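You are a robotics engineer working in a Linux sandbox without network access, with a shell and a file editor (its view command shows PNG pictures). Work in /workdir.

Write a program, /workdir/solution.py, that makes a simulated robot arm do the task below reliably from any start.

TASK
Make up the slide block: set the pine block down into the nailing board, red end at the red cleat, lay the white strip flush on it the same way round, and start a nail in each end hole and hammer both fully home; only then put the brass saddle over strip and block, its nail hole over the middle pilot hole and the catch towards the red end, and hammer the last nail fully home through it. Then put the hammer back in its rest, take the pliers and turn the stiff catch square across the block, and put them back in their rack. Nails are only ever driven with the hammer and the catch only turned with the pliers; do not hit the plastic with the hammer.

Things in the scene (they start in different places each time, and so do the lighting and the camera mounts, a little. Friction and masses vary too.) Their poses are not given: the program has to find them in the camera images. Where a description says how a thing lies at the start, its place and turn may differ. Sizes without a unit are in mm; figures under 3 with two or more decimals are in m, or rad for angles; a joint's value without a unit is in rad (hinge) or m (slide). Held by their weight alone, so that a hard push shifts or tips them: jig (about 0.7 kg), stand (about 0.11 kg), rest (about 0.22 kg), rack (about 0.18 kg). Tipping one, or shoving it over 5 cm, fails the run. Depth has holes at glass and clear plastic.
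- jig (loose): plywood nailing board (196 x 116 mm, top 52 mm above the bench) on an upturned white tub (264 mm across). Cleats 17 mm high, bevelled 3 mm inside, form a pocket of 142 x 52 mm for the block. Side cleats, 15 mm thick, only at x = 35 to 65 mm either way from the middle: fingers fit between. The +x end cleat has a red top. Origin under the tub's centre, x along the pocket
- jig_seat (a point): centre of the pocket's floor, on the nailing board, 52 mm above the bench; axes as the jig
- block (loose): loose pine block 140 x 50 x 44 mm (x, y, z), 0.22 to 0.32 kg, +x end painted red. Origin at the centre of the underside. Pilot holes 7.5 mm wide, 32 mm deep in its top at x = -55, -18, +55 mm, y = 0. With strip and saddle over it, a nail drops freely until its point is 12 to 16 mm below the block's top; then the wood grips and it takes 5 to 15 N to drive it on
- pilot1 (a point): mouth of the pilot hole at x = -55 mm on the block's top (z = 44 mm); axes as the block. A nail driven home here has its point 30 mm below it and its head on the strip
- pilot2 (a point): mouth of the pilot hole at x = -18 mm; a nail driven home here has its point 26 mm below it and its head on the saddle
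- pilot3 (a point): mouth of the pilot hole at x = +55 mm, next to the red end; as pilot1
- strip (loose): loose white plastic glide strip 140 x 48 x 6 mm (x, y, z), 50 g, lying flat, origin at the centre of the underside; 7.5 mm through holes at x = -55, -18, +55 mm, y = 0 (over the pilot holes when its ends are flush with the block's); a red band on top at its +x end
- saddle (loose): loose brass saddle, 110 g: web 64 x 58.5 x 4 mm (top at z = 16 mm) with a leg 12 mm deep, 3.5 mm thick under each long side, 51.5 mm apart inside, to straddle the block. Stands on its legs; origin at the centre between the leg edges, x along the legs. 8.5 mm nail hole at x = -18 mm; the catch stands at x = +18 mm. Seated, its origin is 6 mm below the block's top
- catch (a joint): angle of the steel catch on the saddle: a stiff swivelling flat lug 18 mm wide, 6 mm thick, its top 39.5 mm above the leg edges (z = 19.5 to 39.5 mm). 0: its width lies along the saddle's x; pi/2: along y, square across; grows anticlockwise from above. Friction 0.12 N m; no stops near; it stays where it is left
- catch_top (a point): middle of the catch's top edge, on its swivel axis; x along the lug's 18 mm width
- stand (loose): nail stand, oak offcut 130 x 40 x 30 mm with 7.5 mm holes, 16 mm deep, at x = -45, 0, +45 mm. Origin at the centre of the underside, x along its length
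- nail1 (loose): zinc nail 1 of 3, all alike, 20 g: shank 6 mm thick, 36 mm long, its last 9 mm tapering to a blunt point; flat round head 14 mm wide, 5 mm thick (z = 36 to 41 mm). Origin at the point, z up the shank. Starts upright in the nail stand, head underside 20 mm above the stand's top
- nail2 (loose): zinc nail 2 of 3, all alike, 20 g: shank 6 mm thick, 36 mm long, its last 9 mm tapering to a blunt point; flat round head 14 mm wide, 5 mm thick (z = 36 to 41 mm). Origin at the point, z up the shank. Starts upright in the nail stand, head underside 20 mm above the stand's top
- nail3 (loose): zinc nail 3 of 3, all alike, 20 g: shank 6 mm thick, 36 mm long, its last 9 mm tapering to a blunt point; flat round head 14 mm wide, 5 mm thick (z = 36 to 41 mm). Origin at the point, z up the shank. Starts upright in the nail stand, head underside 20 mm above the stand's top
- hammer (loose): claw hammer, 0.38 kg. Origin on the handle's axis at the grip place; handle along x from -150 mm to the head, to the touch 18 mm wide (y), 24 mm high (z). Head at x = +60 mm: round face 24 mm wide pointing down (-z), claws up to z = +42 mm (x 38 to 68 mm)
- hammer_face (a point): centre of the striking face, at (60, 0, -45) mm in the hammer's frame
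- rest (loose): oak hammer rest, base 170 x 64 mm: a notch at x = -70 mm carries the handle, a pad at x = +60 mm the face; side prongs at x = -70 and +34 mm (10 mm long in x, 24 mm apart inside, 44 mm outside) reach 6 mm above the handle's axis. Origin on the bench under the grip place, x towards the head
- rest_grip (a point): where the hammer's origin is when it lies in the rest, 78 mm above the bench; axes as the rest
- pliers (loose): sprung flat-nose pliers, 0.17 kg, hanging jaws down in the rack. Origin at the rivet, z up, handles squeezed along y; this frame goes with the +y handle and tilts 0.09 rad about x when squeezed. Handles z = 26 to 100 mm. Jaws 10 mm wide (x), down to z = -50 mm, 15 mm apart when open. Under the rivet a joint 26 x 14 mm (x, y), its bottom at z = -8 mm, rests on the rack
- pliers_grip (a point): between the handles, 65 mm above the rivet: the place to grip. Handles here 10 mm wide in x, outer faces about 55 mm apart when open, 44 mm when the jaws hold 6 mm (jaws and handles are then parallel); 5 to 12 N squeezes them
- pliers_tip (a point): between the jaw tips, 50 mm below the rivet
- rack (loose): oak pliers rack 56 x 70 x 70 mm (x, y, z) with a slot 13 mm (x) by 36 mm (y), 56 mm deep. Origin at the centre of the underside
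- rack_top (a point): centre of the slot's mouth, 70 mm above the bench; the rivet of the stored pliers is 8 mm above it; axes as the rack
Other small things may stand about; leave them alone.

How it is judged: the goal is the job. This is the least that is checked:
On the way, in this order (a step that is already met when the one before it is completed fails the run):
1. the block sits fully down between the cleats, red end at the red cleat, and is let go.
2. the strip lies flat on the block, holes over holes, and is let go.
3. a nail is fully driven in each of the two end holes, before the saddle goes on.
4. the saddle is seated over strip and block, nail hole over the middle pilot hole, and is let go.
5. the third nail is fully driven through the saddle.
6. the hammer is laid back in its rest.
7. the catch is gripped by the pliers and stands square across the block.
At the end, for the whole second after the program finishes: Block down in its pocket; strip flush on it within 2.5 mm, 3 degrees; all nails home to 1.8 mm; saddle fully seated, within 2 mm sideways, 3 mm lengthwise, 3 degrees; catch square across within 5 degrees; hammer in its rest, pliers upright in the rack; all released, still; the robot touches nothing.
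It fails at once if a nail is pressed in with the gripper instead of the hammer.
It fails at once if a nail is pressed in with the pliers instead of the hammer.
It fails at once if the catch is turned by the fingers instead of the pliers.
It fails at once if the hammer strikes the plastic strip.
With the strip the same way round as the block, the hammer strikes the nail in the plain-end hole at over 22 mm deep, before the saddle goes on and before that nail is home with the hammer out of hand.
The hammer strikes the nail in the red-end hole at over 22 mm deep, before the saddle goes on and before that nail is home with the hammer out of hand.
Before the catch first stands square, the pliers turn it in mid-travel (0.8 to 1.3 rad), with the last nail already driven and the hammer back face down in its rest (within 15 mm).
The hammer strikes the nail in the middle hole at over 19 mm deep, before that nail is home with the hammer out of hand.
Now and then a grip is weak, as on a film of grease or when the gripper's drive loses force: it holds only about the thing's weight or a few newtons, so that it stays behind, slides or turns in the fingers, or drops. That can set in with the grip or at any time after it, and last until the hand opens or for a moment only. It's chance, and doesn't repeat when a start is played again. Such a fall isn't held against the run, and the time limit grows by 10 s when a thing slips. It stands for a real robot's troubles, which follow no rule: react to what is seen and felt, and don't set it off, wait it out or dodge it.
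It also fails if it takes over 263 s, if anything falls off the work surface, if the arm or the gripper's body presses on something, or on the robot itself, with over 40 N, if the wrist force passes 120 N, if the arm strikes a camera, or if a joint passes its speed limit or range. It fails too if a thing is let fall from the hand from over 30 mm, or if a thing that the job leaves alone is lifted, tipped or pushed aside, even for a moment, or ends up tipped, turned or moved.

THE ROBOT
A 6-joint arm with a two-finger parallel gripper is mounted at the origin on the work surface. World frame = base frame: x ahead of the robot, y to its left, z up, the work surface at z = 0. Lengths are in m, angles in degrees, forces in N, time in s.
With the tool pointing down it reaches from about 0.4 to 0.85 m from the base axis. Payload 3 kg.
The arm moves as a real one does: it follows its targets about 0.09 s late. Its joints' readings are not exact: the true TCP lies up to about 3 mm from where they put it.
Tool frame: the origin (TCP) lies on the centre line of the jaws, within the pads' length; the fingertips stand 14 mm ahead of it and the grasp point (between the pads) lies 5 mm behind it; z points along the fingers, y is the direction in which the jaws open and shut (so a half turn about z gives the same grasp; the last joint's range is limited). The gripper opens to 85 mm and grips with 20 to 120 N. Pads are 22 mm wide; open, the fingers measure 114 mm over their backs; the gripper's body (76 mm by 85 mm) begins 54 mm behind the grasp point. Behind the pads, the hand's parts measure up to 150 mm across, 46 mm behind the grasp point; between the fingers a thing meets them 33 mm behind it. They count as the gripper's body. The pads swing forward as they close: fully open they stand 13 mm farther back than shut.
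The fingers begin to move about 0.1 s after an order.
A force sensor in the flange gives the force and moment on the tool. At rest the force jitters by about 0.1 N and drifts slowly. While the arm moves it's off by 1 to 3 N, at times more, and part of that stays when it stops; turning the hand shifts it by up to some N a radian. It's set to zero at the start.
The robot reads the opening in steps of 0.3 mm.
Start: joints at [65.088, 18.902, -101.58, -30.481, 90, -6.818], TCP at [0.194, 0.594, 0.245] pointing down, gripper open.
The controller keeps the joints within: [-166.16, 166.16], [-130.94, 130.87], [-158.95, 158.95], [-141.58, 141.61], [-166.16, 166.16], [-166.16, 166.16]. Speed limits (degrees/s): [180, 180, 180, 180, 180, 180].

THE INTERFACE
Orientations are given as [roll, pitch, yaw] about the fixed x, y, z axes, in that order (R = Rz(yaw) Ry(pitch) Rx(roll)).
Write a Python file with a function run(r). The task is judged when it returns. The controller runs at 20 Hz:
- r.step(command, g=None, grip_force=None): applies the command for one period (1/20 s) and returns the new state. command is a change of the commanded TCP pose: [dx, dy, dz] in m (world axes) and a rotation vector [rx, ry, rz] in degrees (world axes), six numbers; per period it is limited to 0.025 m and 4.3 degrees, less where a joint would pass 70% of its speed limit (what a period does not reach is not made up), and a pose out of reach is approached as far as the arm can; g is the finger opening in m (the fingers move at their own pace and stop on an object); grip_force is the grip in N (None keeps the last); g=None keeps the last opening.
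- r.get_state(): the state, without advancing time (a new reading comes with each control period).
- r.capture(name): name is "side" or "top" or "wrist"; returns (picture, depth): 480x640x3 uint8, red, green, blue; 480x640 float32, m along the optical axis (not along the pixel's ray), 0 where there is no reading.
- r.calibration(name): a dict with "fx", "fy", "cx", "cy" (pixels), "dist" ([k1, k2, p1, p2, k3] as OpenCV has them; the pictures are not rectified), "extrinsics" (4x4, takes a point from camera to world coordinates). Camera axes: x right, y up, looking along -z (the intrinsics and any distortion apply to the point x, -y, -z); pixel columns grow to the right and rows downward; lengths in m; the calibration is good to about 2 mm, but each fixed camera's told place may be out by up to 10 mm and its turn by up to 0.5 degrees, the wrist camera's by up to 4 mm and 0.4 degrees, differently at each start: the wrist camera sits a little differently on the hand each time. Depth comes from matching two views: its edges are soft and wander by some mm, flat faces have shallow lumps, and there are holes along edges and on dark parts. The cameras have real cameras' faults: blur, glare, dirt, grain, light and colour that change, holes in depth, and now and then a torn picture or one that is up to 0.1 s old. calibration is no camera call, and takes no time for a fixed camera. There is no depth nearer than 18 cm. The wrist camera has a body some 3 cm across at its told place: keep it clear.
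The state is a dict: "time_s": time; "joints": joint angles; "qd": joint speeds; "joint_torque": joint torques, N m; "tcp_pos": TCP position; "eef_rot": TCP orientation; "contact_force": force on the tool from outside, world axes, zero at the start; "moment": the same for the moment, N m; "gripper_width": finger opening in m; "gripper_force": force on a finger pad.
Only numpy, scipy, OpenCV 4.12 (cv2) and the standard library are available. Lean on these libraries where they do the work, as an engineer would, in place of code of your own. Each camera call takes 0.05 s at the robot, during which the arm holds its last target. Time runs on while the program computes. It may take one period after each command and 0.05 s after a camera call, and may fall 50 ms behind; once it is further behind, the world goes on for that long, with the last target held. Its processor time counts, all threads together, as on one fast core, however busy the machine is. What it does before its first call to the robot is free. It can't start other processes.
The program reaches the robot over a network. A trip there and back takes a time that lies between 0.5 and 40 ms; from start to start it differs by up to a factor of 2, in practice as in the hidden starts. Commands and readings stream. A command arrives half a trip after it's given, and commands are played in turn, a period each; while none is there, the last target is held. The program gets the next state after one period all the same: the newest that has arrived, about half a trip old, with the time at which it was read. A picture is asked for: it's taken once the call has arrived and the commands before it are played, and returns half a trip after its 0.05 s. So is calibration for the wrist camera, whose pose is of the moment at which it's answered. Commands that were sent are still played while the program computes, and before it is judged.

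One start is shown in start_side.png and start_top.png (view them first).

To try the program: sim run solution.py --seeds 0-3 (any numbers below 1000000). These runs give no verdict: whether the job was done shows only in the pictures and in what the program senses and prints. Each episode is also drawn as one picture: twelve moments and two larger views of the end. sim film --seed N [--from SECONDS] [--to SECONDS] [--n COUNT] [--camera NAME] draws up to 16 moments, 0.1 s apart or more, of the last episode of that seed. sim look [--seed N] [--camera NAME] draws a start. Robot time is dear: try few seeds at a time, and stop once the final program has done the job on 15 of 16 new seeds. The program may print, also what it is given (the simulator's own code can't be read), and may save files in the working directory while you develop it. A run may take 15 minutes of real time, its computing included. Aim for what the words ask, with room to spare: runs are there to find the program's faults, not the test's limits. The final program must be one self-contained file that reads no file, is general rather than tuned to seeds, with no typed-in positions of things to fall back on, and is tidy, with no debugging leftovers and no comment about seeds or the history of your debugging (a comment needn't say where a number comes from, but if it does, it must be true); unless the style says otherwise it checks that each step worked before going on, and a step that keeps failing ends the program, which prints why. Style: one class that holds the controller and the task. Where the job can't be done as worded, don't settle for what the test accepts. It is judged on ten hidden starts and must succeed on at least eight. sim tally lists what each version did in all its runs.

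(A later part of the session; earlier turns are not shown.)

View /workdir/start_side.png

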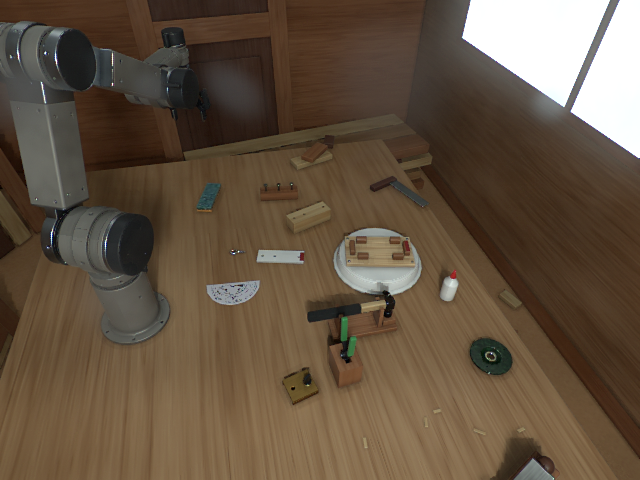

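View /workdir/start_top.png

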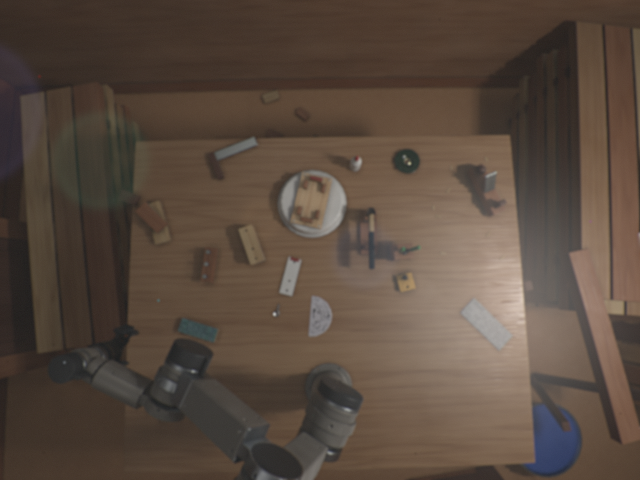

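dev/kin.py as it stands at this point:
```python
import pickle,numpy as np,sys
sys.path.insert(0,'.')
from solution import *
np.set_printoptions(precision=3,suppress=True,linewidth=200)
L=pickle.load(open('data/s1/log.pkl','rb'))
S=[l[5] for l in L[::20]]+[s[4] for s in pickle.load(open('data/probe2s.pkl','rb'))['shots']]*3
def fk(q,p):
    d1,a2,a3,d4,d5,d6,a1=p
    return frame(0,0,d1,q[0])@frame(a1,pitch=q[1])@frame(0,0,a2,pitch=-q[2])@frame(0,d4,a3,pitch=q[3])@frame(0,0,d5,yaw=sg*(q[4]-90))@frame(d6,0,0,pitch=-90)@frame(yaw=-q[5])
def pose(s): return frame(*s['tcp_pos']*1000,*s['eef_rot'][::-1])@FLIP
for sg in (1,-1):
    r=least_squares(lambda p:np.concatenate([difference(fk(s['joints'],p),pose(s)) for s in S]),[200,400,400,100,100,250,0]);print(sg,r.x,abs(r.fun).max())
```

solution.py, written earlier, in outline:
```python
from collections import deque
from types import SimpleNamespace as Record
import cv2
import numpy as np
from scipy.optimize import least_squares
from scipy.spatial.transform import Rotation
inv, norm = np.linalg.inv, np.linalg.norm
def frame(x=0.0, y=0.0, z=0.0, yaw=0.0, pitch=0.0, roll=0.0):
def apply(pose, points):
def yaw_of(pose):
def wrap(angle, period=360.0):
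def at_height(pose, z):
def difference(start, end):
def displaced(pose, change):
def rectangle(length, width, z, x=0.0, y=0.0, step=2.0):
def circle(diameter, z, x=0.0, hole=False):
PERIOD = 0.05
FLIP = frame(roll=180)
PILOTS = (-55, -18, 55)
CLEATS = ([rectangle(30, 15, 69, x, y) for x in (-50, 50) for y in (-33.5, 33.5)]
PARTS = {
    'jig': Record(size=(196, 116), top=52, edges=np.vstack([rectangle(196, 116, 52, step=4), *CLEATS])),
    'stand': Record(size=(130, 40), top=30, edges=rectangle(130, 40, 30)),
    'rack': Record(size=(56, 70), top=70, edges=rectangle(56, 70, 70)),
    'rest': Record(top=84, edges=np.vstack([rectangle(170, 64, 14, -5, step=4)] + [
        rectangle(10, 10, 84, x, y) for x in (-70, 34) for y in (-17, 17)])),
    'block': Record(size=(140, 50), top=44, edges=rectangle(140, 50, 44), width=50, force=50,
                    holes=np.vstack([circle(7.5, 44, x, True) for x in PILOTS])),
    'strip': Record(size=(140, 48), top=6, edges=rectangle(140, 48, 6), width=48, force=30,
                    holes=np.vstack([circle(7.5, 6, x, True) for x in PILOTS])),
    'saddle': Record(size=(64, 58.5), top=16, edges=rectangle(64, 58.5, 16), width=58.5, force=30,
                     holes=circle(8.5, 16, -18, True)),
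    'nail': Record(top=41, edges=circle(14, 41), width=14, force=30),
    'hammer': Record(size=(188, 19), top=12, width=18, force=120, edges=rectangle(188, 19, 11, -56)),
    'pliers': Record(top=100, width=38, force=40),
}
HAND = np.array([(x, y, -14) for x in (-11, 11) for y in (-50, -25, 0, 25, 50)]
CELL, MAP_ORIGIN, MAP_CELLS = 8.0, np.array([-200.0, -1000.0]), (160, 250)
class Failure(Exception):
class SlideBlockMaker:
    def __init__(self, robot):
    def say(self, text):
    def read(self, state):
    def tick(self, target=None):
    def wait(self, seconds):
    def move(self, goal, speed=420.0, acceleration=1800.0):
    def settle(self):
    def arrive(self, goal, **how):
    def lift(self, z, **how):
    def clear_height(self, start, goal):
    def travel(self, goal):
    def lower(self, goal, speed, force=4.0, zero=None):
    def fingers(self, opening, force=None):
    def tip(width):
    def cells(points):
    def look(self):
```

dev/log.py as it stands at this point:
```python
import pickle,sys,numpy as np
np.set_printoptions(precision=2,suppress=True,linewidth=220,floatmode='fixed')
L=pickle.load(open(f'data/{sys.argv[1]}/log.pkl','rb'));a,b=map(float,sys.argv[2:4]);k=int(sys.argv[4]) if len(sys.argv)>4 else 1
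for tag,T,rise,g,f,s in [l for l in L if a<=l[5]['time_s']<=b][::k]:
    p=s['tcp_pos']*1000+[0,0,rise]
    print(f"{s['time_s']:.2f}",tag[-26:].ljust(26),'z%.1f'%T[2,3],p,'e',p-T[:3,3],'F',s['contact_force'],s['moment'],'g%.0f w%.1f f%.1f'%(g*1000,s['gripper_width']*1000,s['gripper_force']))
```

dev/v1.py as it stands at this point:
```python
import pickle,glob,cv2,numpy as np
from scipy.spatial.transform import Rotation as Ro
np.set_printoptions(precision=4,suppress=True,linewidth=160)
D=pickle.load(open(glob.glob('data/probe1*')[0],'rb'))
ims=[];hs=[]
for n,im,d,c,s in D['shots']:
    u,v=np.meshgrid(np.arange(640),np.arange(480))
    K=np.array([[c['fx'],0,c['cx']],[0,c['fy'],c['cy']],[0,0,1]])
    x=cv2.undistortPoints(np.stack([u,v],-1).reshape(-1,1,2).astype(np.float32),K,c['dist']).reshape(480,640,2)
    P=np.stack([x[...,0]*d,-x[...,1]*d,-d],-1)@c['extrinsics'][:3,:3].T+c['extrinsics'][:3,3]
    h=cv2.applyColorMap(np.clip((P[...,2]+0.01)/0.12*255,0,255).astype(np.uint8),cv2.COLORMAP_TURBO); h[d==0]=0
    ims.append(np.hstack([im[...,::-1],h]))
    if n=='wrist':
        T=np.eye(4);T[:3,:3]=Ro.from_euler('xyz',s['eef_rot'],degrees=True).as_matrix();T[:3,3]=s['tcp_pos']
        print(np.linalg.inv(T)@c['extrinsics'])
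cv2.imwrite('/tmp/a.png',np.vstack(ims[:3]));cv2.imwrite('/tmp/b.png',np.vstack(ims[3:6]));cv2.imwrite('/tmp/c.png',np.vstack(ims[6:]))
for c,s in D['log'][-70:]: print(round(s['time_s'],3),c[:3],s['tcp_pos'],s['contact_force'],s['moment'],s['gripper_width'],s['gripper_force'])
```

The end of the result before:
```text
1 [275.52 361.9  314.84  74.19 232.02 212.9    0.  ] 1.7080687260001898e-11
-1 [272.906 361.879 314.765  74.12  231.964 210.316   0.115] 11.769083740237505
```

```bash
cd /workdir; cat > dev/kin.py <<'E'
import pickle,numpy as np,sys,cv2
sys.path.insert(0,'.')
from solution import *
np.set_printoptions(precision=3,suppress=True,linewidth=200)
def fk(q):
    return frame(0,0,275.52,q[0])@frame(pitch=q[1])@frame(0,0,361.9,pitch=-q[2])@frame(0,74.19,314.84,pitch=q[3])@frame(0,0,232.02,yaw=q[4]-90)@frame(212.9,0,0,pitch=-90)@frame(yaw=-q[5])
def ik(T,q):
    q=np.array(q,float)
    for i in range(4):
        F=fk(q);J=np.array([difference(F,fk(q+1e-4*e))*1e4 for e in np.eye(6)]).T
        q+=np.linalg.solve(J,difference(F,T))
    return q
def plot(t,ys,f,lim,labels):
    W,H=1800,220;ims=[]
    for k,y in enumerate(ys):
        im=np.full((H,W,3),255,np.uint8);X=((t-t[0])/(t[-1]-t[0])*(W-1)).astype(int)
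        for s in np.arange(np.ceil(t[0]),t[-1]): x=int((s-t[0])/(t[-1]-t[0])*(W-1));im[:,x]=220;cv2.putText(im,'%d'%s,(x,H-3),0,.4,(0,0,0))
        im[H//2]=150;im[H//4]=220;im[3*H//4]=220;im[0]=0
        for yy,c in zip(y,((0,0,255),(255,0,0),(0,150,0))): cv2.polylines(im,[np.c_[X,np.clip(H/2-yy/lim[k]*H/2,-5,H+5).astype(int)]],False,c,1,cv2.LINE_AA)
        cv2.putText(im,f'{labels[k]} +-{lim[k]}',(3,14),0,.5,(0,0,0));ims.append(im)
    cv2.imwrite(f,np.vstack(ims))
if __name__=='__main__':
    L=pickle.load(open(f'data/{sys.argv[1]}/log.pkl','rb'));a,b=map(float,sys.argv[2:4])
    L=[l for l in L if a<=l[5]['time_s']<=b];t=np.array([l[5]['time_s'] for l in L]);q=np.array([l[5]['joints'] for l in L])
    qc=np.array([ik(at_height(l[1],l[1][2,3]-l[2]),l[5]['joints']) for l in L])
    qd=np.array([np.interp(t-.135,t,qc[:,i]) for i in range(6)]).T
    tau=np.array([l[5]['joint_torque'] for l in L])
    plot(t,[(q[:,i]-qd[:,i],np.gradient(qc[:,i],t)/20) for i in range(6)],'/tmp/a.png',[.6]*6,[f'J{i+1} err(red) vel/20(blue)' for i in range(6)])
E
python3 dev/kin.py s1 30 52
```

View /tmp/a.png

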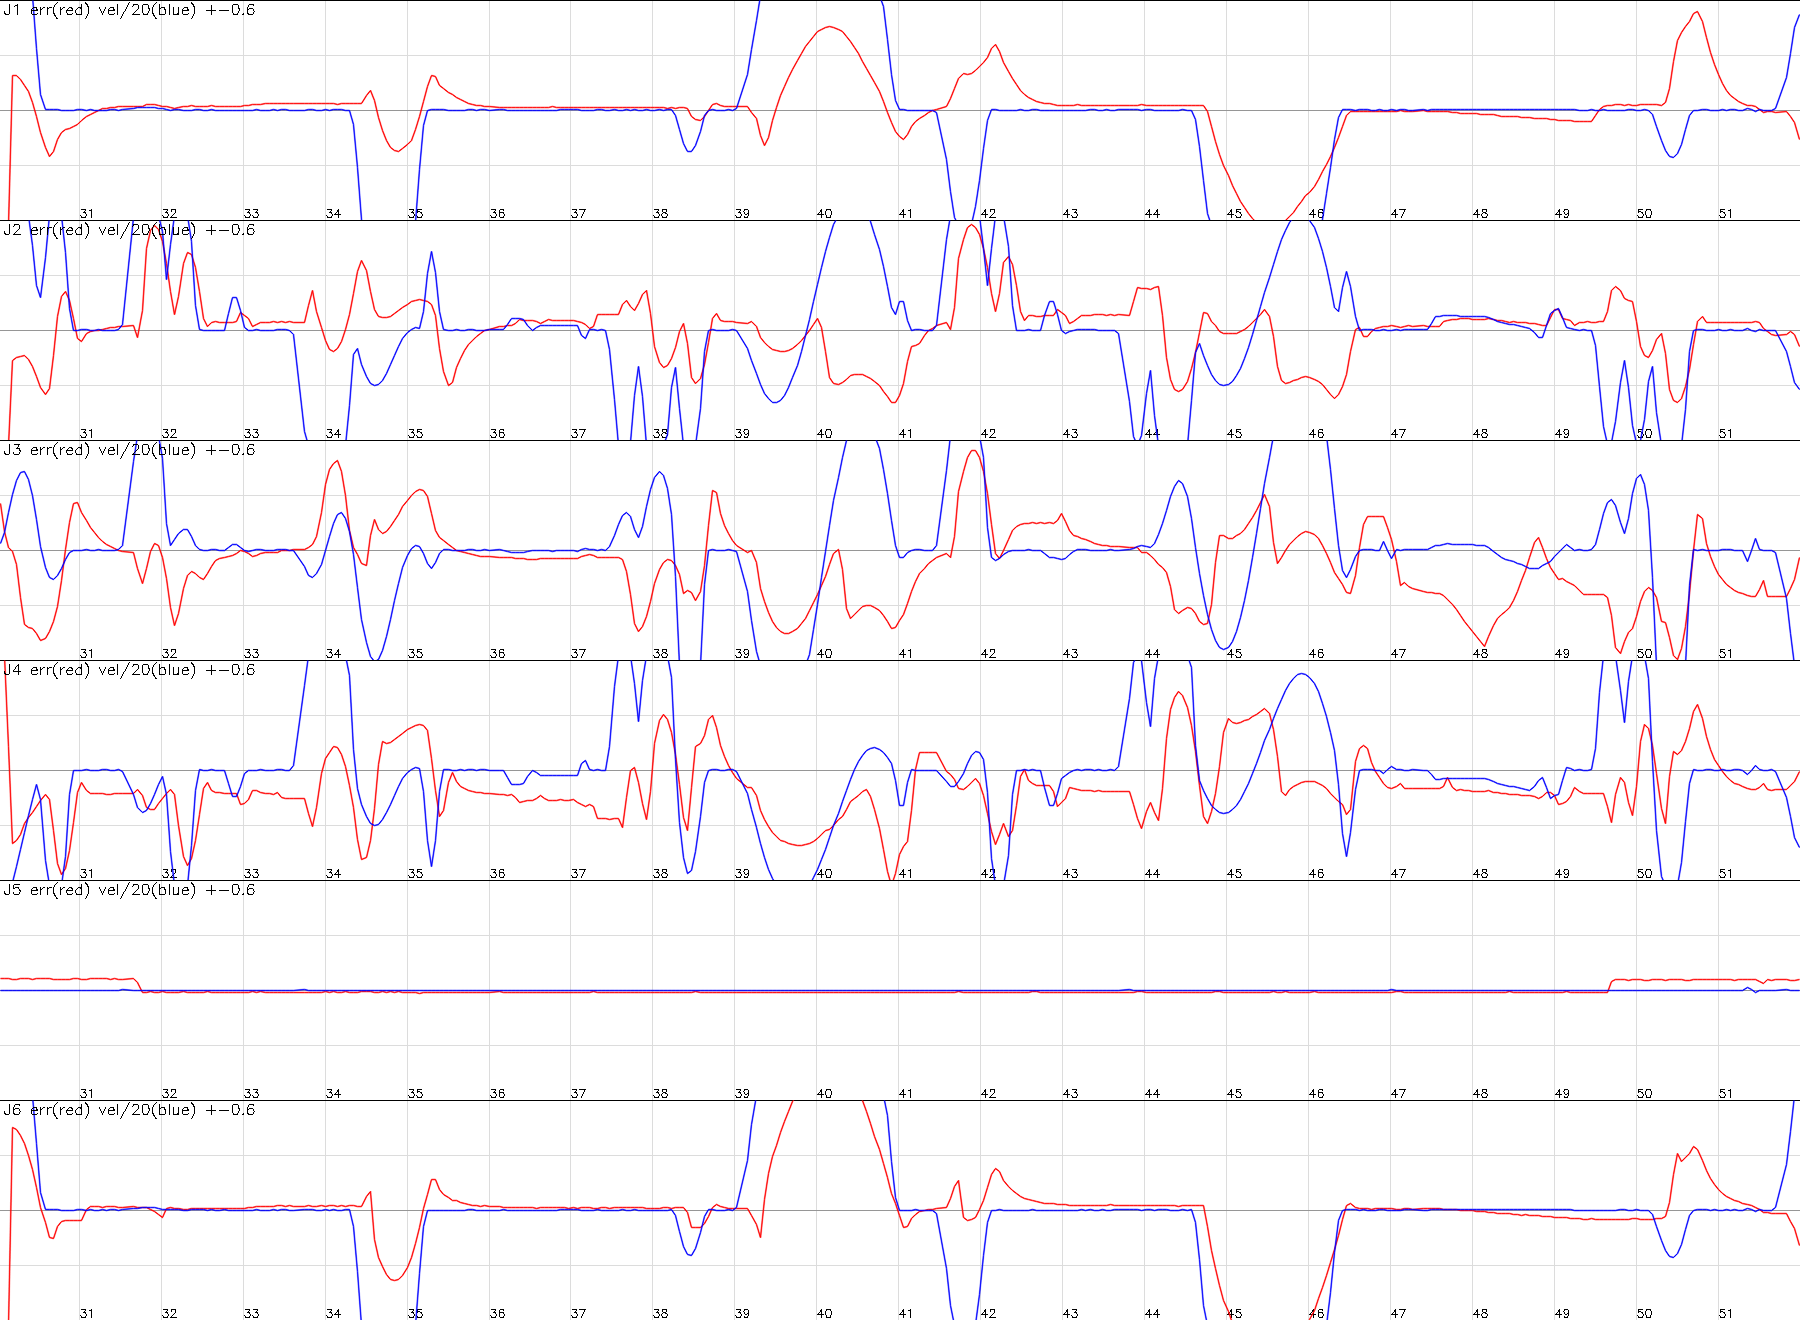

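```bash
cd /workdir; cat > dev/kin2.py <<'E'
import sys;sys.path.insert(0,'dev')
from kin import *
L=pickle.load(open(f'data/{sys.argv[1]}/log.pkl','rb'));a,b=map(float,sys.argv[2:4])
L=[l for l in L if a<=l[5]['time_s']<=b];t=np.array([l[5]['time_s'] for l in L]);q=np.array([l[5]['joints'] for l in L])
qc=np.array([ik(at_height(l[1],l[1][2,3]-l[2]),l[5]['joints']) for l in L]);tau=np.array([l[5]['joint_torque'] for l in L]);qd=np.array([l[5]['qd'] for l in L])
for i in range(len(t)): print('%.2f'%t[i],L[i][0][-12:].ljust(12),*['| %8.3f %8.3f v%6.2f t%7.2f'%(qc[i,j],q[i,j],qd[i,j],tau[i,j]) for j in (0,1,2)])
E
python3 dev/kin2.py s1 45.9 49.7; python3 dev/kin2.py s1 100.2 103.6
```

```text
45.92 /travel/move |    2.909    6.086 v-29.18 t -17.96 |   32.705   30.748 v 12.04 t -11.19 |  -98.372 -101.356 v 21.85 t  39.31
45.97 /travel/move |    1.749    4.675 v-27.39 t -17.63 |   33.343   31.367 v 12.54 t -11.83 |  -97.207 -100.241 v 22.70 t  39.35
46.02 /travel/move |    0.705    3.348 v-25.63 t -17.33 |   33.961   31.998 v 12.65 t -12.49 |  -96.072  -99.096 v 23.07 t  39.37
46.07 /travel/move |   -0.217    2.141 v-22.85 t -16.54 |   34.545   32.629 v 12.52 t -13.31 |  -94.997  -97.938 v 22.97 t  39.28
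46.12 /travel/move |   -1.013    1.056 v-20.52 t -16.07 |   35.079   33.249 v 12.15 t -14.15 |  -94.011  -96.806 v 22.26 t  39.17
46.17 /travel/move |   -1.677    0.092 v-18.08 t -15.54 |   35.546   33.837 v 11.41 t -15.07 |  -93.144  -95.723 v 20.99 t  38.97
46.22 /travel/move |   -2.204   -0.751 v-15.55 t -15.02 |   35.932   34.383 v 10.35 t -16.01 |  -92.426  -94.718 v 19.13 t  38.73
46.27 /travel/move |   -2.590   -1.465 v-12.89 t -14.48 |   36.223   34.868 v  9.01 t -16.99 |  -91.885  -93.819 v 16.58 t  38.38
46.32 /travel/move |   -2.826   -2.042 v-10.06 t -13.89 |   36.405   35.289 v  8.12 t -16.10 |  -91.545  -93.051 v 14.25 t  37.97
46.37 /travel/move |   -2.907   -2.471 v -7.11 t -13.31 |   36.468   35.670 v  6.94 t -17.96 |  -91.428  -92.417 v 10.90 t  37.36
46.42 /arrive/move |   -2.907   -2.750 v -4.04 t -12.69 |   36.612   35.969 v  4.90 t -19.61 |  -91.500  -91.973 v  6.71 t  36.98
46.47 /arrive/move |   -2.907   -2.880 v -1.39 t -13.35 |   36.931   36.179 v  3.89 t -16.99 |  -91.654  -91.742 v  2.79 t  36.04
46.52 /arrive/move |   -2.907   -2.914 v -0.05 t -14.77 |   37.253   36.396 v  5.25 t -13.05 |  -91.803  -91.685 v -0.10 t  34.31
46.57 /arrive/move |   -2.907   -2.915 v -0.03 t -13.98 |   37.401   36.709 v  7.04 t -16.72 |  -91.869  -91.686 v -0.05 t  26.30
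46.62 rrive/settle |   -2.907   -2.913 v  0.01 t -13.34 |   37.401   37.043 v  5.78 t -20.95 |  -91.869  -91.684 v  0.06 t  19.57
46.67 rrive/settle |   -2.907   -2.914 v  0.04 t -12.96 |   37.401   37.264 v  3.02 t -22.08 |  -91.869  -91.686 v -0.02 t  15.70
46.72 rrive/settle |   -2.907   -2.914 v  0.01 t -12.65 |   37.401   37.364 v  1.14 t -20.50 |  -91.869  -91.684 v  0.03 t  12.84
46.77 rrive/settle |   -2.907   -2.915 v -0.02 t -12.41 |   37.401   37.395 v  0.38 t -19.53 |  -91.869  -91.687 v  0.01 t  10.02
46.82 rrive/settle |   -2.907   -2.914 v  0.01 t -12.17 |   37.401   37.410 v  0.19 t -19.14 |  -91.869  -91.686 v -0.01 t   7.15
46.87 rrive/settle |   -2.907   -2.915 v  0.00 t -11.96 |   37.401   37.413 v  0.10 t -19.03 |  -91.869  -91.685 v -0.03 t   4.28
46.92 rrive/settle |   -2.907   -2.912 v -0.04 t -11.70 |   37.401   37.421 v -0.01 t -19.01 |  -91.869  -91.687 v -0.26 t   2.52
46.97 /arrive/move |   -2.910   -2.915 v  0.02 t -11.48 |   37.410   37.419 v -0.02 t -18.06 |  -91.778  -91.749 v -1.30 t   5.75
47.02 /arrive/move |   -2.907   -2.913 v  0.01 t -11.08 |   37.401   37.423 v  0.03 t -18.34 |  -91.869  -91.812 v -1.46 t   4.85
47.07 rrive/settle |   -2.907   -2.915 v -0.02 t -10.63 |   37.401   37.420 v  0.00 t -19.06 |  -91.869  -91.902 v -2.08 t   5.05
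47.12 rrive/settle |   -2.907   -2.913 v -0.00 t -10.34 |   37.401   37.421 v  0.02 t -19.15 |  -91.869  -92.001 v -1.50 t   5.98
47.17 rrive/settle |   -2.907   -2.915 v -0.02 t -10.08 |   37.401   37.420 v -0.06 t -19.00 |  -91.869  -92.048 v -0.56 t   5.70
47.22 rrive/settle |   -2.907   -2.914 v  0.02 t  -9.79 |   37.401   37.423 v  0.01 t -18.90 |  -91.869  -92.071 v -0.28 t   5.49
47.27 rrive/settle |   -2.907   -2.913 v  0.02 t  -9.53 |   37.401   37.417 v  0.01 t -18.83 |  -91.869  -92.080 v -0.13 t   5.44
47.40 art_nail/put |   -2.907   -2.911 v -0.02 t  -8.68 |   37.401   37.423 v -0.02 t -18.70 |  -91.869  -92.097 v -0.06 t   5.43
47.45 art_nail/put |   -2.907   -2.915 v  0.02 t  -8.40 |   37.401   37.418 v -0.00 t -18.69 |  -91.869  -92.100 v -0.02 t   5.41
47.50 art_nail/put |   -2.907   -2.913 v  0.00 t  -8.09 |   37.401   37.422 v -0.05 t -18.65 |  -91.869  -92.102 v -0.10 t   5.43
47.55 il/put/lower |   -2.905   -2.915 v  0.02 t  -7.80 |   37.476   37.420 v  0.02 t -18.61 |  -91.844  -92.105 v -0.06 t   5.42
47.60 il/put/lower |   -2.904   -2.915 v  0.01 t  -7.43 |   37.551   37.420 v -0.02 t -12.52 |  -91.818  -92.106 v  0.01 t   6.12
47.65 il/put/lower |   -2.902   -2.914 v -0.03 t  -6.97 |   37.627   37.471 v  1.52 t -18.44 |  -91.792  -92.107 v -0.03 t   7.57
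47.70 il/put/lower |   -2.900   -2.914 v -0.06 t  -6.56 |   37.704   37.550 v  1.72 t -18.67 |  -91.761  -92.106 v -0.13 t   9.39
47.75 il/put/lower |   -2.898   -2.915 v  0.06 t  -6.09 |   37.785   37.629 v  1.50 t -18.58 |  -91.725  -92.107 v -0.04 t  11.62
47.80 il/put/lower |   -2.897   -2.914 v  0.01 t  -5.65 |   37.862   37.705 v  1.56 t -18.55 |  -91.696  -92.107 v -0.01 t  14.46
47.85 il/put/lower |   -2.895   -2.916 v  0.05 t  -5.16 |   37.938   37.790 v  1.60 t -18.78 |  -91.669  -92.105 v  0.01 t  17.58
47.90 il/put/lower |   -2.893   -2.915 v  0.01 t  -4.68 |   38.014   37.868 v  1.54 t -18.81 |  -91.641  -92.104 v  0.01 t  20.87
47.95 il/put/lower |   -2.891   -2.913 v -0.01 t  -4.14 |   38.090   37.945 v  1.53 t -18.81 |  -91.613  -92.106 v -0.04 t  24.47
48.00 il/put/lower |   -2.890   -2.913 v  0.02 t  -3.56 |   38.166   38.019 v  1.48 t -18.78 |  -91.585  -92.105 v  0.04 t  28.39
48.05 il/put/lower |   -2.888   -2.913 v -0.01 t  -3.04 |   38.241   38.096 v  1.51 t -18.80 |  -91.558  -92.106 v  0.02 t  32.65
48.10 il/put/lower |   -2.887   -2.913 v -0.00 t  -2.45 |   38.317   38.171 v  1.49 t -18.83 |  -91.531  -92.105 v  0.01 t  37.20
48.15 il/put/lower |   -2.885   -2.915 v  0.03 t  -1.87 |   38.392   38.246 v  1.69 t -19.02 |  -91.505  -92.103 v  0.90 t  39.79
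48.20 il/put/lower |   -2.884   -2.913 v -0.00 t  -1.28 |   38.467   38.324 v  1.51 t -19.11 |  -91.478  -92.020 v  1.79 t  37.57
48.25 il/put/lower |   -2.882   -2.913 v -0.04 t  -0.63 |   38.531   38.397 v  1.44 t -18.76 |  -91.473  -91.935 v  1.48 t  37.29
48.30 il/put/lower |   -2.880   -2.914 v  0.01 t   0.01 |   38.583   38.468 v  1.37 t -19.00 |  -91.490  -91.870 v  1.07 t  37.20
48.35 il/put/lower |   -2.879   -2.917 v  0.00 t   0.67 |   38.627   38.536 v  1.16 t -19.23 |  -91.526  -91.828 v  0.57 t  37.18
48.40 il/put/lower |   -2.877   -2.915 v  0.01 t   1.36 |   38.664   38.592 v  1.03 t -19.35 |  -91.573  -91.815 v  0.09 t  37.16
48.45 il/put/lower |   -2.875   -2.914 v  0.03 t   2.11 |   38.697   38.637 v  0.88 t -19.53 |  -91.627  -91.817 v  0.02 t  35.69
48.50 il/put/lower |   -2.873   -2.914 v -0.02 t   2.84 |   38.728   38.681 v  0.71 t -19.46 |  -91.687  -91.817 v  0.02 t  33.15
48.55 il/put/lower |   -2.872   -2.913 v  0.00 t   3.57 |   38.755   38.715 v  0.67 t -19.41 |  -91.754  -91.815 v -0.00 t  29.71
48.60 il/put/lower |   -2.870   -2.914 v  0.05 t   4.36 |   38.777   38.747 v  0.62 t -19.48 |  -91.830  -91.813 v  0.01 t  25.26
48.65 il/put/lower |   -2.869   -2.912 v  0.00 t   5.14 |   38.795   38.774 v  0.54 t -19.51 |  -91.915  -91.817 v  0.01 t  19.64
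48.70 il/put/lower |   -2.867   -2.913 v -0.04 t   5.94 |   38.809   38.798 v  0.45 t -19.60 |  -92.009  -91.817 v -0.01 t  12.65
48.75 il/put/lower |   -2.866   -2.916 v  0.02 t   6.77 |   38.817   38.818 v  0.36 t -19.65 |  -92.114  -91.817 v  0.02 t   4.27
48.80 il/put/lower |   -2.864   -2.913 v  0.01 t   7.59 |   38.782   38.829 v  0.17 t -18.50 |  -92.216  -91.877 v -2.56 t   3.77
48.85 il/put/lower |   -2.862   -2.912 v  0.02 t   8.47 |   38.733   38.833 v -0.06 t -20.32 |  -92.312  -92.026 v -3.41 t   4.79
48.90 il/put/lower |   -2.861   -2.914 v  0.01 t   9.36 |   38.697   38.833 v -0.02 t -25.26 |  -92.382  -92.190 v -3.14 t   4.94
48.95 il/put/lower |   -2.859   -2.913 v -0.03 t  10.23 |   38.782   38.833 v  0.05 t -30.15 |  -92.458  -92.337 v -2.69 t   5.12
49.00 il/put/lower |   -2.857   -2.914 v -0.01 t  11.16 |   38.883   38.834 v  0.04 t -25.66 |  -92.503  -92.460 v -2.31 t   4.96
49.05 il/put/lower |   -2.856   -2.916 v -0.03 t  12.10 |   38.995   38.835 v  0.03 t -15.27 |  -92.524  -92.563 v -1.79 t   5.06
49.10 il/put/lower |   -2.854   -2.914 v -0.07 t  13.03 |   39.114   38.873 v  1.70 t -17.27 |  -92.534  -92.629 v -1.17 t   4.32
49.15 il/put/lower |   -2.852   -2.913 v -0.07 t  14.05 |   39.127   38.974 v  2.30 t -18.21 |  -92.508  -92.682 v -0.91 t   4.76
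49.20 il/put/lower |   -2.851   -2.914 v  0.03 t  15.04 |   39.144   39.084 v  1.70 t -20.74 |  -92.476  -92.713 v -0.37 t   5.42
49.25 ease/fingers |   -2.851   -2.918 v -0.00 t  16.04 |   39.144   39.144 v  0.79 t -19.95 |  -92.476  -92.720 v  0.03 t   5.87
49.30 ease/fingers |   -2.851   -2.913 v -0.02 t  16.97 |   39.144   39.176 v  0.37 t -19.85 |  -92.476  -92.719 v -0.01 t   6.34
49.35 ease/fingers |   -2.851   -2.916 v -0.00 t  17.90 |   39.144   39.183 v  0.13 t -19.65 |  -92.476  -92.717 v  0.01 t   6.38
49.40 ease/fingers |   -2.851   -2.913 v  0.03 t  18.86 |   39.144   39.189 v  0.06 t -19.39 |  -92.476  -92.717 v -0.01 t   6.38
49.45 ease/fingers |   -2.851   -2.913 v -0.07 t  19.81 |   39.144   39.187 v  0.02 t -19.33 |  -92.476  -92.720 v -0.01 t   6.39
49.50 ease/fingers |   -2.851   -2.882 v  0.79 t  15.24 |   39.144   39.187 v  0.02 t -19.30 |  -92.476  -92.719 v  0.04 t   6.40
49.55 se/lift/move |   -2.851   -2.849 v  0.47 t  15.24 |   38.969   39.190 v  0.02 t -19.31 |  -92.415  -92.717 v  0.07 t   6.42
49.60 se/lift/move |   -2.851   -2.832 v  0.29 t  15.32 |   38.523   39.190 v  0.01 t -33.24 |  -92.253  -92.720 v  0.02 t   8.48
49.65 se/lift/move |   -2.851   -2.827 v  0.12 t  15.38 |   37.922   39.190 v  0.01 t -77.16 |  -92.016  -92.717 v  0.00 t  15.57
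49.70 se/lift/move |   -2.851   -2.824 v  0.03 t  15.72 |   37.279   39.052 v -6.61 t -92.69 |  -91.737  -92.722 v  0.02 t  28.55
100.20 /travel/move |   -7.499  -10.269 v 26.71 t  17.33 |   29.111   26.542 v 20.23 t  -6.32 | -109.437 -113.700 v 36.68 t  38.05
100.25 /travel/move |   -6.589   -8.998 v 24.10 t  16.95 |   29.922   27.528 v 19.10 t  -7.77 | -107.936 -111.908 v 34.92 t  37.88
100.30 /travel/move |   -5.833   -7.874 v 20.78 t  16.18 |   30.624   28.444 v 17.62 t  -9.16 | -106.631 -110.222 v 32.31 t  37.59
100.35 /travel/move |   -5.235   -6.906 v 17.80 t  15.69 |   31.199   29.281 v 15.74 t -10.65 | -105.558 -108.684 v 29.11 t  37.20
100.40 /travel/move |   -4.799   -6.096 v 14.69 t  15.13 |   31.629   30.012 v 13.50 t -12.11 | -104.753 -107.325 v 25.09 t  36.76
100.45 /travel/move |   -4.531   -5.435 v 11.51 t  14.54 |   31.898   30.628 v 10.91 t -13.57 | -104.249 -106.184 v 20.34 t  36.20
100.50 /travel/move |   -4.440   -4.945 v  8.24 t  13.77 |   31.991   31.105 v  8.27 t -13.68 | -104.075 -105.297 v 15.07 t  35.42
100.55 /arrive/move |   -4.440   -4.620 v  4.59 t  13.21 |   32.213   31.458 v  5.67 t -15.46 | -104.153 -104.688 v  9.04 t  34.54
100.60 /arrive/move |   -4.440   -4.465 v  1.74 t  13.57 |   32.775   31.705 v  4.76 t -12.05 | -104.339 -104.383 v  3.29 t  33.68
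100.65 /arrive/move |   -4.440   -4.424 v  0.21 t  14.59 |   33.516   31.998 v  7.81 t  -5.36 | -104.564 -104.314 v -0.25 t  30.99
100.70 /arrive/move |   -4.440   -4.423 v  0.05 t  14.05 |   34.270   32.515 v 12.52 t  -8.59 | -104.770 -104.314 v -0.01 t  18.67
100.75 /arrive/move |   -4.440   -4.423 v  0.02 t  13.23 |   34.857   33.208 v 14.81 t -10.07 | -104.914 -104.315 v  0.02 t   4.29
100.80 /arrive/move |   -4.440   -4.421 v  0.05 t  12.92 |   35.094   33.934 v 13.92 t -12.26 | -104.969 -104.361 v -3.00 t   1.35
100.85 rrive/settle |   -4.440   -4.422 v -0.00 t  12.46 |   35.094   34.556 v 10.28 t -19.87 | -104.969 -104.555 v -4.03 t   4.58
100.90 rrive/settle |   -4.440   -4.423 v -0.02 t  12.04 |   35.094   34.933 v  4.82 t -22.09 | -104.969 -104.726 v -2.56 t   5.35
100.95 rrive/settle |   -4.440   -4.424 v -0.02 t  11.65 |   35.094   35.078 v  1.38 t -18.62 | -104.969 -104.819 v -1.25 t   4.22
101.00 rrive/settle |   -4.440   -4.421 v -0.06 t  11.26 |   35.094   35.108 v  0.20 t -16.53 | -104.969 -104.868 v -0.84 t   3.48
101.05 rrive/settle |   -4.440   -4.421 v  0.02 t  10.87 |   35.094   35.111 v -0.02 t -16.07 | -104.969 -104.906 v -0.65 t   3.26
101.10 rrive/settle |   -4.440   -4.421 v -0.03 t  10.48 |   35.094   35.114 v -0.01 t -16.24 | -104.969 -104.937 v -0.61 t   3.29
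101.15 rrive/settle |   -4.440   -4.423 v -0.01 t  10.07 |   35.094   35.113 v -0.04 t -16.11 | -104.969 -104.963 v -0.53 t   3.34
101.20 rrive/settle |   -4.440   -4.422 v -0.03 t   9.69 |   35.094   35.113 v -0.01 t -15.92 | -104.969 -104.988 v -0.38 t   3.31
101.25 rrive/settle |   -4.440   -4.421 v  0.02 t   9.27 |   35.094   35.116 v  0.03 t -15.68 | -104.969 -105.006 v -0.30 t   3.30
101.30 rrive/settle |   -4.440   -4.421 v  0.03 t   8.91 |   35.094   35.112 v  0.05 t -15.42 | -104.969 -105.022 v -0.21 t   3.31
101.43 e_saddle/put |   -4.440   -4.425 v -0.02 t   7.86 |   35.094   35.110 v -0.03 t -14.76 | -104.969 -105.042 v -0.12 t   3.30
101.48 e_saddle/put |   -4.440   -4.423 v -0.05 t   7.45 |   35.094   35.113 v  0.02 t -14.53 | -104.969 -105.053 v -0.05 t   3.27
101.53 e_saddle/put |   -4.440   -4.423 v  0.02 t   7.08 |   35.094   35.113 v -0.01 t -14.26 | -104.969 -105.051 v -0.05 t   3.29
101.58 le/put/lower |   -4.444   -4.423 v -0.01 t   6.67 |   35.171   35.112 v  0.03 t -14.01 | -104.983 -105.057 v -0.03 t   3.26
101.63 le/put/lower |   -4.449   -4.423 v  0.05 t   6.06 |   35.249   35.116 v  0.59 t -12.01 | -104.995 -105.059 v  0.12 t   3.14
101.68 le/put/lower |   -4.453   -4.422 v  0.03 t   5.29 |   35.326   35.176 v  1.56 t -14.98 | -105.009 -105.062 v -0.02 t   1.99
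101.73 le/put/lower |   -4.458   -4.420 v  0.01 t   4.58 |   35.402   35.258 v  1.58 t -15.43 | -105.024 -105.058 v  0.05 t   0.96
101.78 le/put/lower |   -4.463   -4.425 v -0.02 t   3.82 |   35.477   35.342 v  1.56 t -15.52 | -105.041 -105.061 v  0.00 t  -0.27
101.83 le/put/lower |   -4.467   -4.423 v  0.00 t   2.97 |   35.552   35.417 v  1.51 t -15.21 | -105.061 -105.091 v -1.39 t   3.03
101.88 le/put/lower |   -4.471   -4.423 v -0.01 t   2.12 |   35.627   35.494 v  1.53 t -15.79 | -105.078 -105.142 v -0.67 t   3.43
101.93 le/put/lower |   -4.475   -4.423 v -0.04 t   1.24 |   35.707   35.567 v  1.44 t -15.62 | -105.085 -105.167 v -0.38 t   3.23
101.98 le/put/lower |   -4.480   -4.421 v -0.00 t   0.26 |   35.789   35.645 v  1.56 t -15.48 | -105.091 -105.180 v -0.23 t   3.14
102.03 le/put/lower |   -4.484   -4.425 v  0.03 t  -0.76 |   35.870   35.721 v  1.57 t -15.47 | -105.096 -105.190 v -0.15 t   3.10
102.08 le/put/lower |   -4.488   -4.422 v -0.03 t  -1.85 |   35.950   35.799 v  1.63 t -15.55 | -105.103 -105.193 v -0.07 t   3.05
102.13 le/put/lower |   -4.493   -4.422 v  0.02 t  -2.97 |   35.982   35.879 v  1.64 t -15.59 | -105.103 -105.197 v -0.05 t   3.02
102.18 le/put/lower |   -4.497   -4.422 v -0.04 t  -4.12 |   35.984   35.955 v  1.25 t -16.39 | -105.099 -105.203 v -0.05 t   3.15
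102.23 le/put/lower |   -4.502   -4.425 v -0.03 t  -5.35 |   36.024   36.001 v  0.65 t -16.68 | -105.103 -105.205 v -0.02 t   3.22
102.28 le/put/lower |   -4.506   -4.422 v -0.02 t  -6.64 |   36.063   36.028 v  0.50 t -15.68 | -105.109 -105.203 v -0.03 t   3.20
102.33 le/put/lower |   -4.510   -4.423 v -0.00 t  -7.95 |   36.102   36.058 v  0.68 t -15.67 | -105.115 -105.205 v  0.03 t   3.01
102.38 le/put/lower |   -4.515   -4.423 v -0.02 t  -9.31 |   36.140   36.095 v  0.74 t -15.80 | -105.122 -105.203 v -0.02 t   2.69
102.43 le/put/lower |   -4.519   -4.424 v  0.00 t -10.73 |   36.178   36.130 v  0.76 t -15.85 | -105.131 -105.204 v  0.02 t   2.25
102.48 le/put/lower |   -4.523   -4.423 v  0.04 t -12.23 |   36.215   36.169 v  0.72 t -15.91 | -105.142 -105.204 v  0.01 t   1.67
102.53 le/put/lower |   -4.528   -4.425 v  0.04 t -13.72 |   36.251   36.206 v  0.77 t -15.92 | -105.154 -105.204 v -0.01 t   0.91
102.58 le/put/lower |   -4.532   -4.424 v -0.06 t -15.33 |   36.286   36.246 v  0.73 t -15.94 | -105.168 -105.204 v  0.02 t  -0.09
102.63 le/put/lower |   -4.536   -4.421 v -0.01 t -16.94 |   36.320   36.282 v  0.55 t -15.82 | -105.185 -105.209 v -0.70 t   0.79
102.68 le/put/lower |   -4.541   -4.424 v -0.02 t -18.60 |   36.353   36.314 v  0.74 t -16.10 | -105.203 -105.264 v -0.90 t   3.23
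102.73 le/put/lower |   -4.545   -4.428 v -0.73 t -17.90 |   36.392   36.349 v  0.65 t -16.04 | -105.209 -105.295 v -0.46 t   3.15
102.78 le/put/lower |   -4.548   -4.472 v -0.79 t -15.27 |   36.434   36.386 v  0.71 t -15.91 | -105.209 -105.312 v -0.18 t   2.95
102.83 le/put/lower |   -4.542   -4.501 v -0.32 t -16.87 |   36.477   36.421 v  0.74 t -15.49 | -105.207 -105.318 v -0.09 t   2.87
102.88 le/put/lower |   -4.531   -4.514 v -0.18 t -16.79 |   36.558   36.461 v  0.80 t -15.48 | -105.212 -105.317 v  0.01 t   3.04
102.93 le/put/lower |   -4.519   -4.521 v -0.05 t -16.71 |   36.638   36.508 v  1.18 t -14.91 | -105.219 -105.315 v  0.04 t   3.08
102.98 le/put/lower |   -4.505   -4.522 v  0.01 t -16.54 |   36.718   36.575 v  1.47 t -15.25 | -105.228 -105.315 v -0.03 t   2.85
103.03 le/put/lower |   -4.492   -4.524 v  0.01 t -15.98 |   36.797   36.654 v  1.63 t -15.43 | -105.238 -105.315 v  0.01 t   2.45
103.08 le/put/lower |   -4.478   -4.521 v  0.04 t -15.24 |   36.823   36.734 v  1.65 t -15.49 | -105.242 -105.317 v  0.02 t   1.89
103.13 le/put/lower |   -4.464   -4.523 v -0.04 t -14.37 |   36.822   36.809 v  1.19 t -16.38 | -105.244 -105.317 v -0.00 t   1.37
103.18 le/put/lower |   -4.450   -4.526 v  0.04 t -13.34 |   36.846   36.853 v  0.57 t -16.57 | -105.253 -105.318 v  0.01 t   1.00
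103.23 le/put/lower |   -4.436   -4.524 v -0.03 t -12.18 |   36.869   36.875 v  0.34 t -15.87 | -105.262 -105.317 v -0.02 t   0.39
103.28 le/put/lower |   -4.422   -4.523 v -0.01 t -10.83 |   36.892   36.891 v  0.39 t -15.85 | -105.273 -105.317 v  0.04 t  -0.45
103.33 le/put/lower |   -4.408   -4.522 v -0.06 t  -9.32 |   36.914   36.912 v  0.26 t -15.27 | -105.285 -105.323 v -1.11 t   0.99
103.38 le/put/lower |   -4.394   -4.524 v -0.01 t  -7.65 |   36.936   36.936 v  0.48 t -15.76 | -105.298 -105.372 v -0.48 t   2.44
103.43 le/put/lower |   -4.380   -4.524 v  0.03 t  -5.84 |   36.963   36.950 v  0.31 t -14.12 | -105.300 -105.388 v -0.23 t   1.65
103.48 le/put/lower |   -4.366   -4.525 v -0.03 t  -3.81 |   36.990   36.965 v  0.31 t -12.85 | -105.303 -105.389 v  0.03 t   1.14
103.53 le/put/lower |   -4.366   -4.524 v  0.01 t  -2.11 |   36.945   36.979 v  0.34 t -11.60 | -105.296 -105.391 v  0.06 t   0.87
103.58 ease/fingers |   -4.366   -4.523 v  0.00 t  -2.02 |   36.945   36.988 v -0.04 t -13.07 | -105.296 -105.386 v  0.00 t   1.06
```

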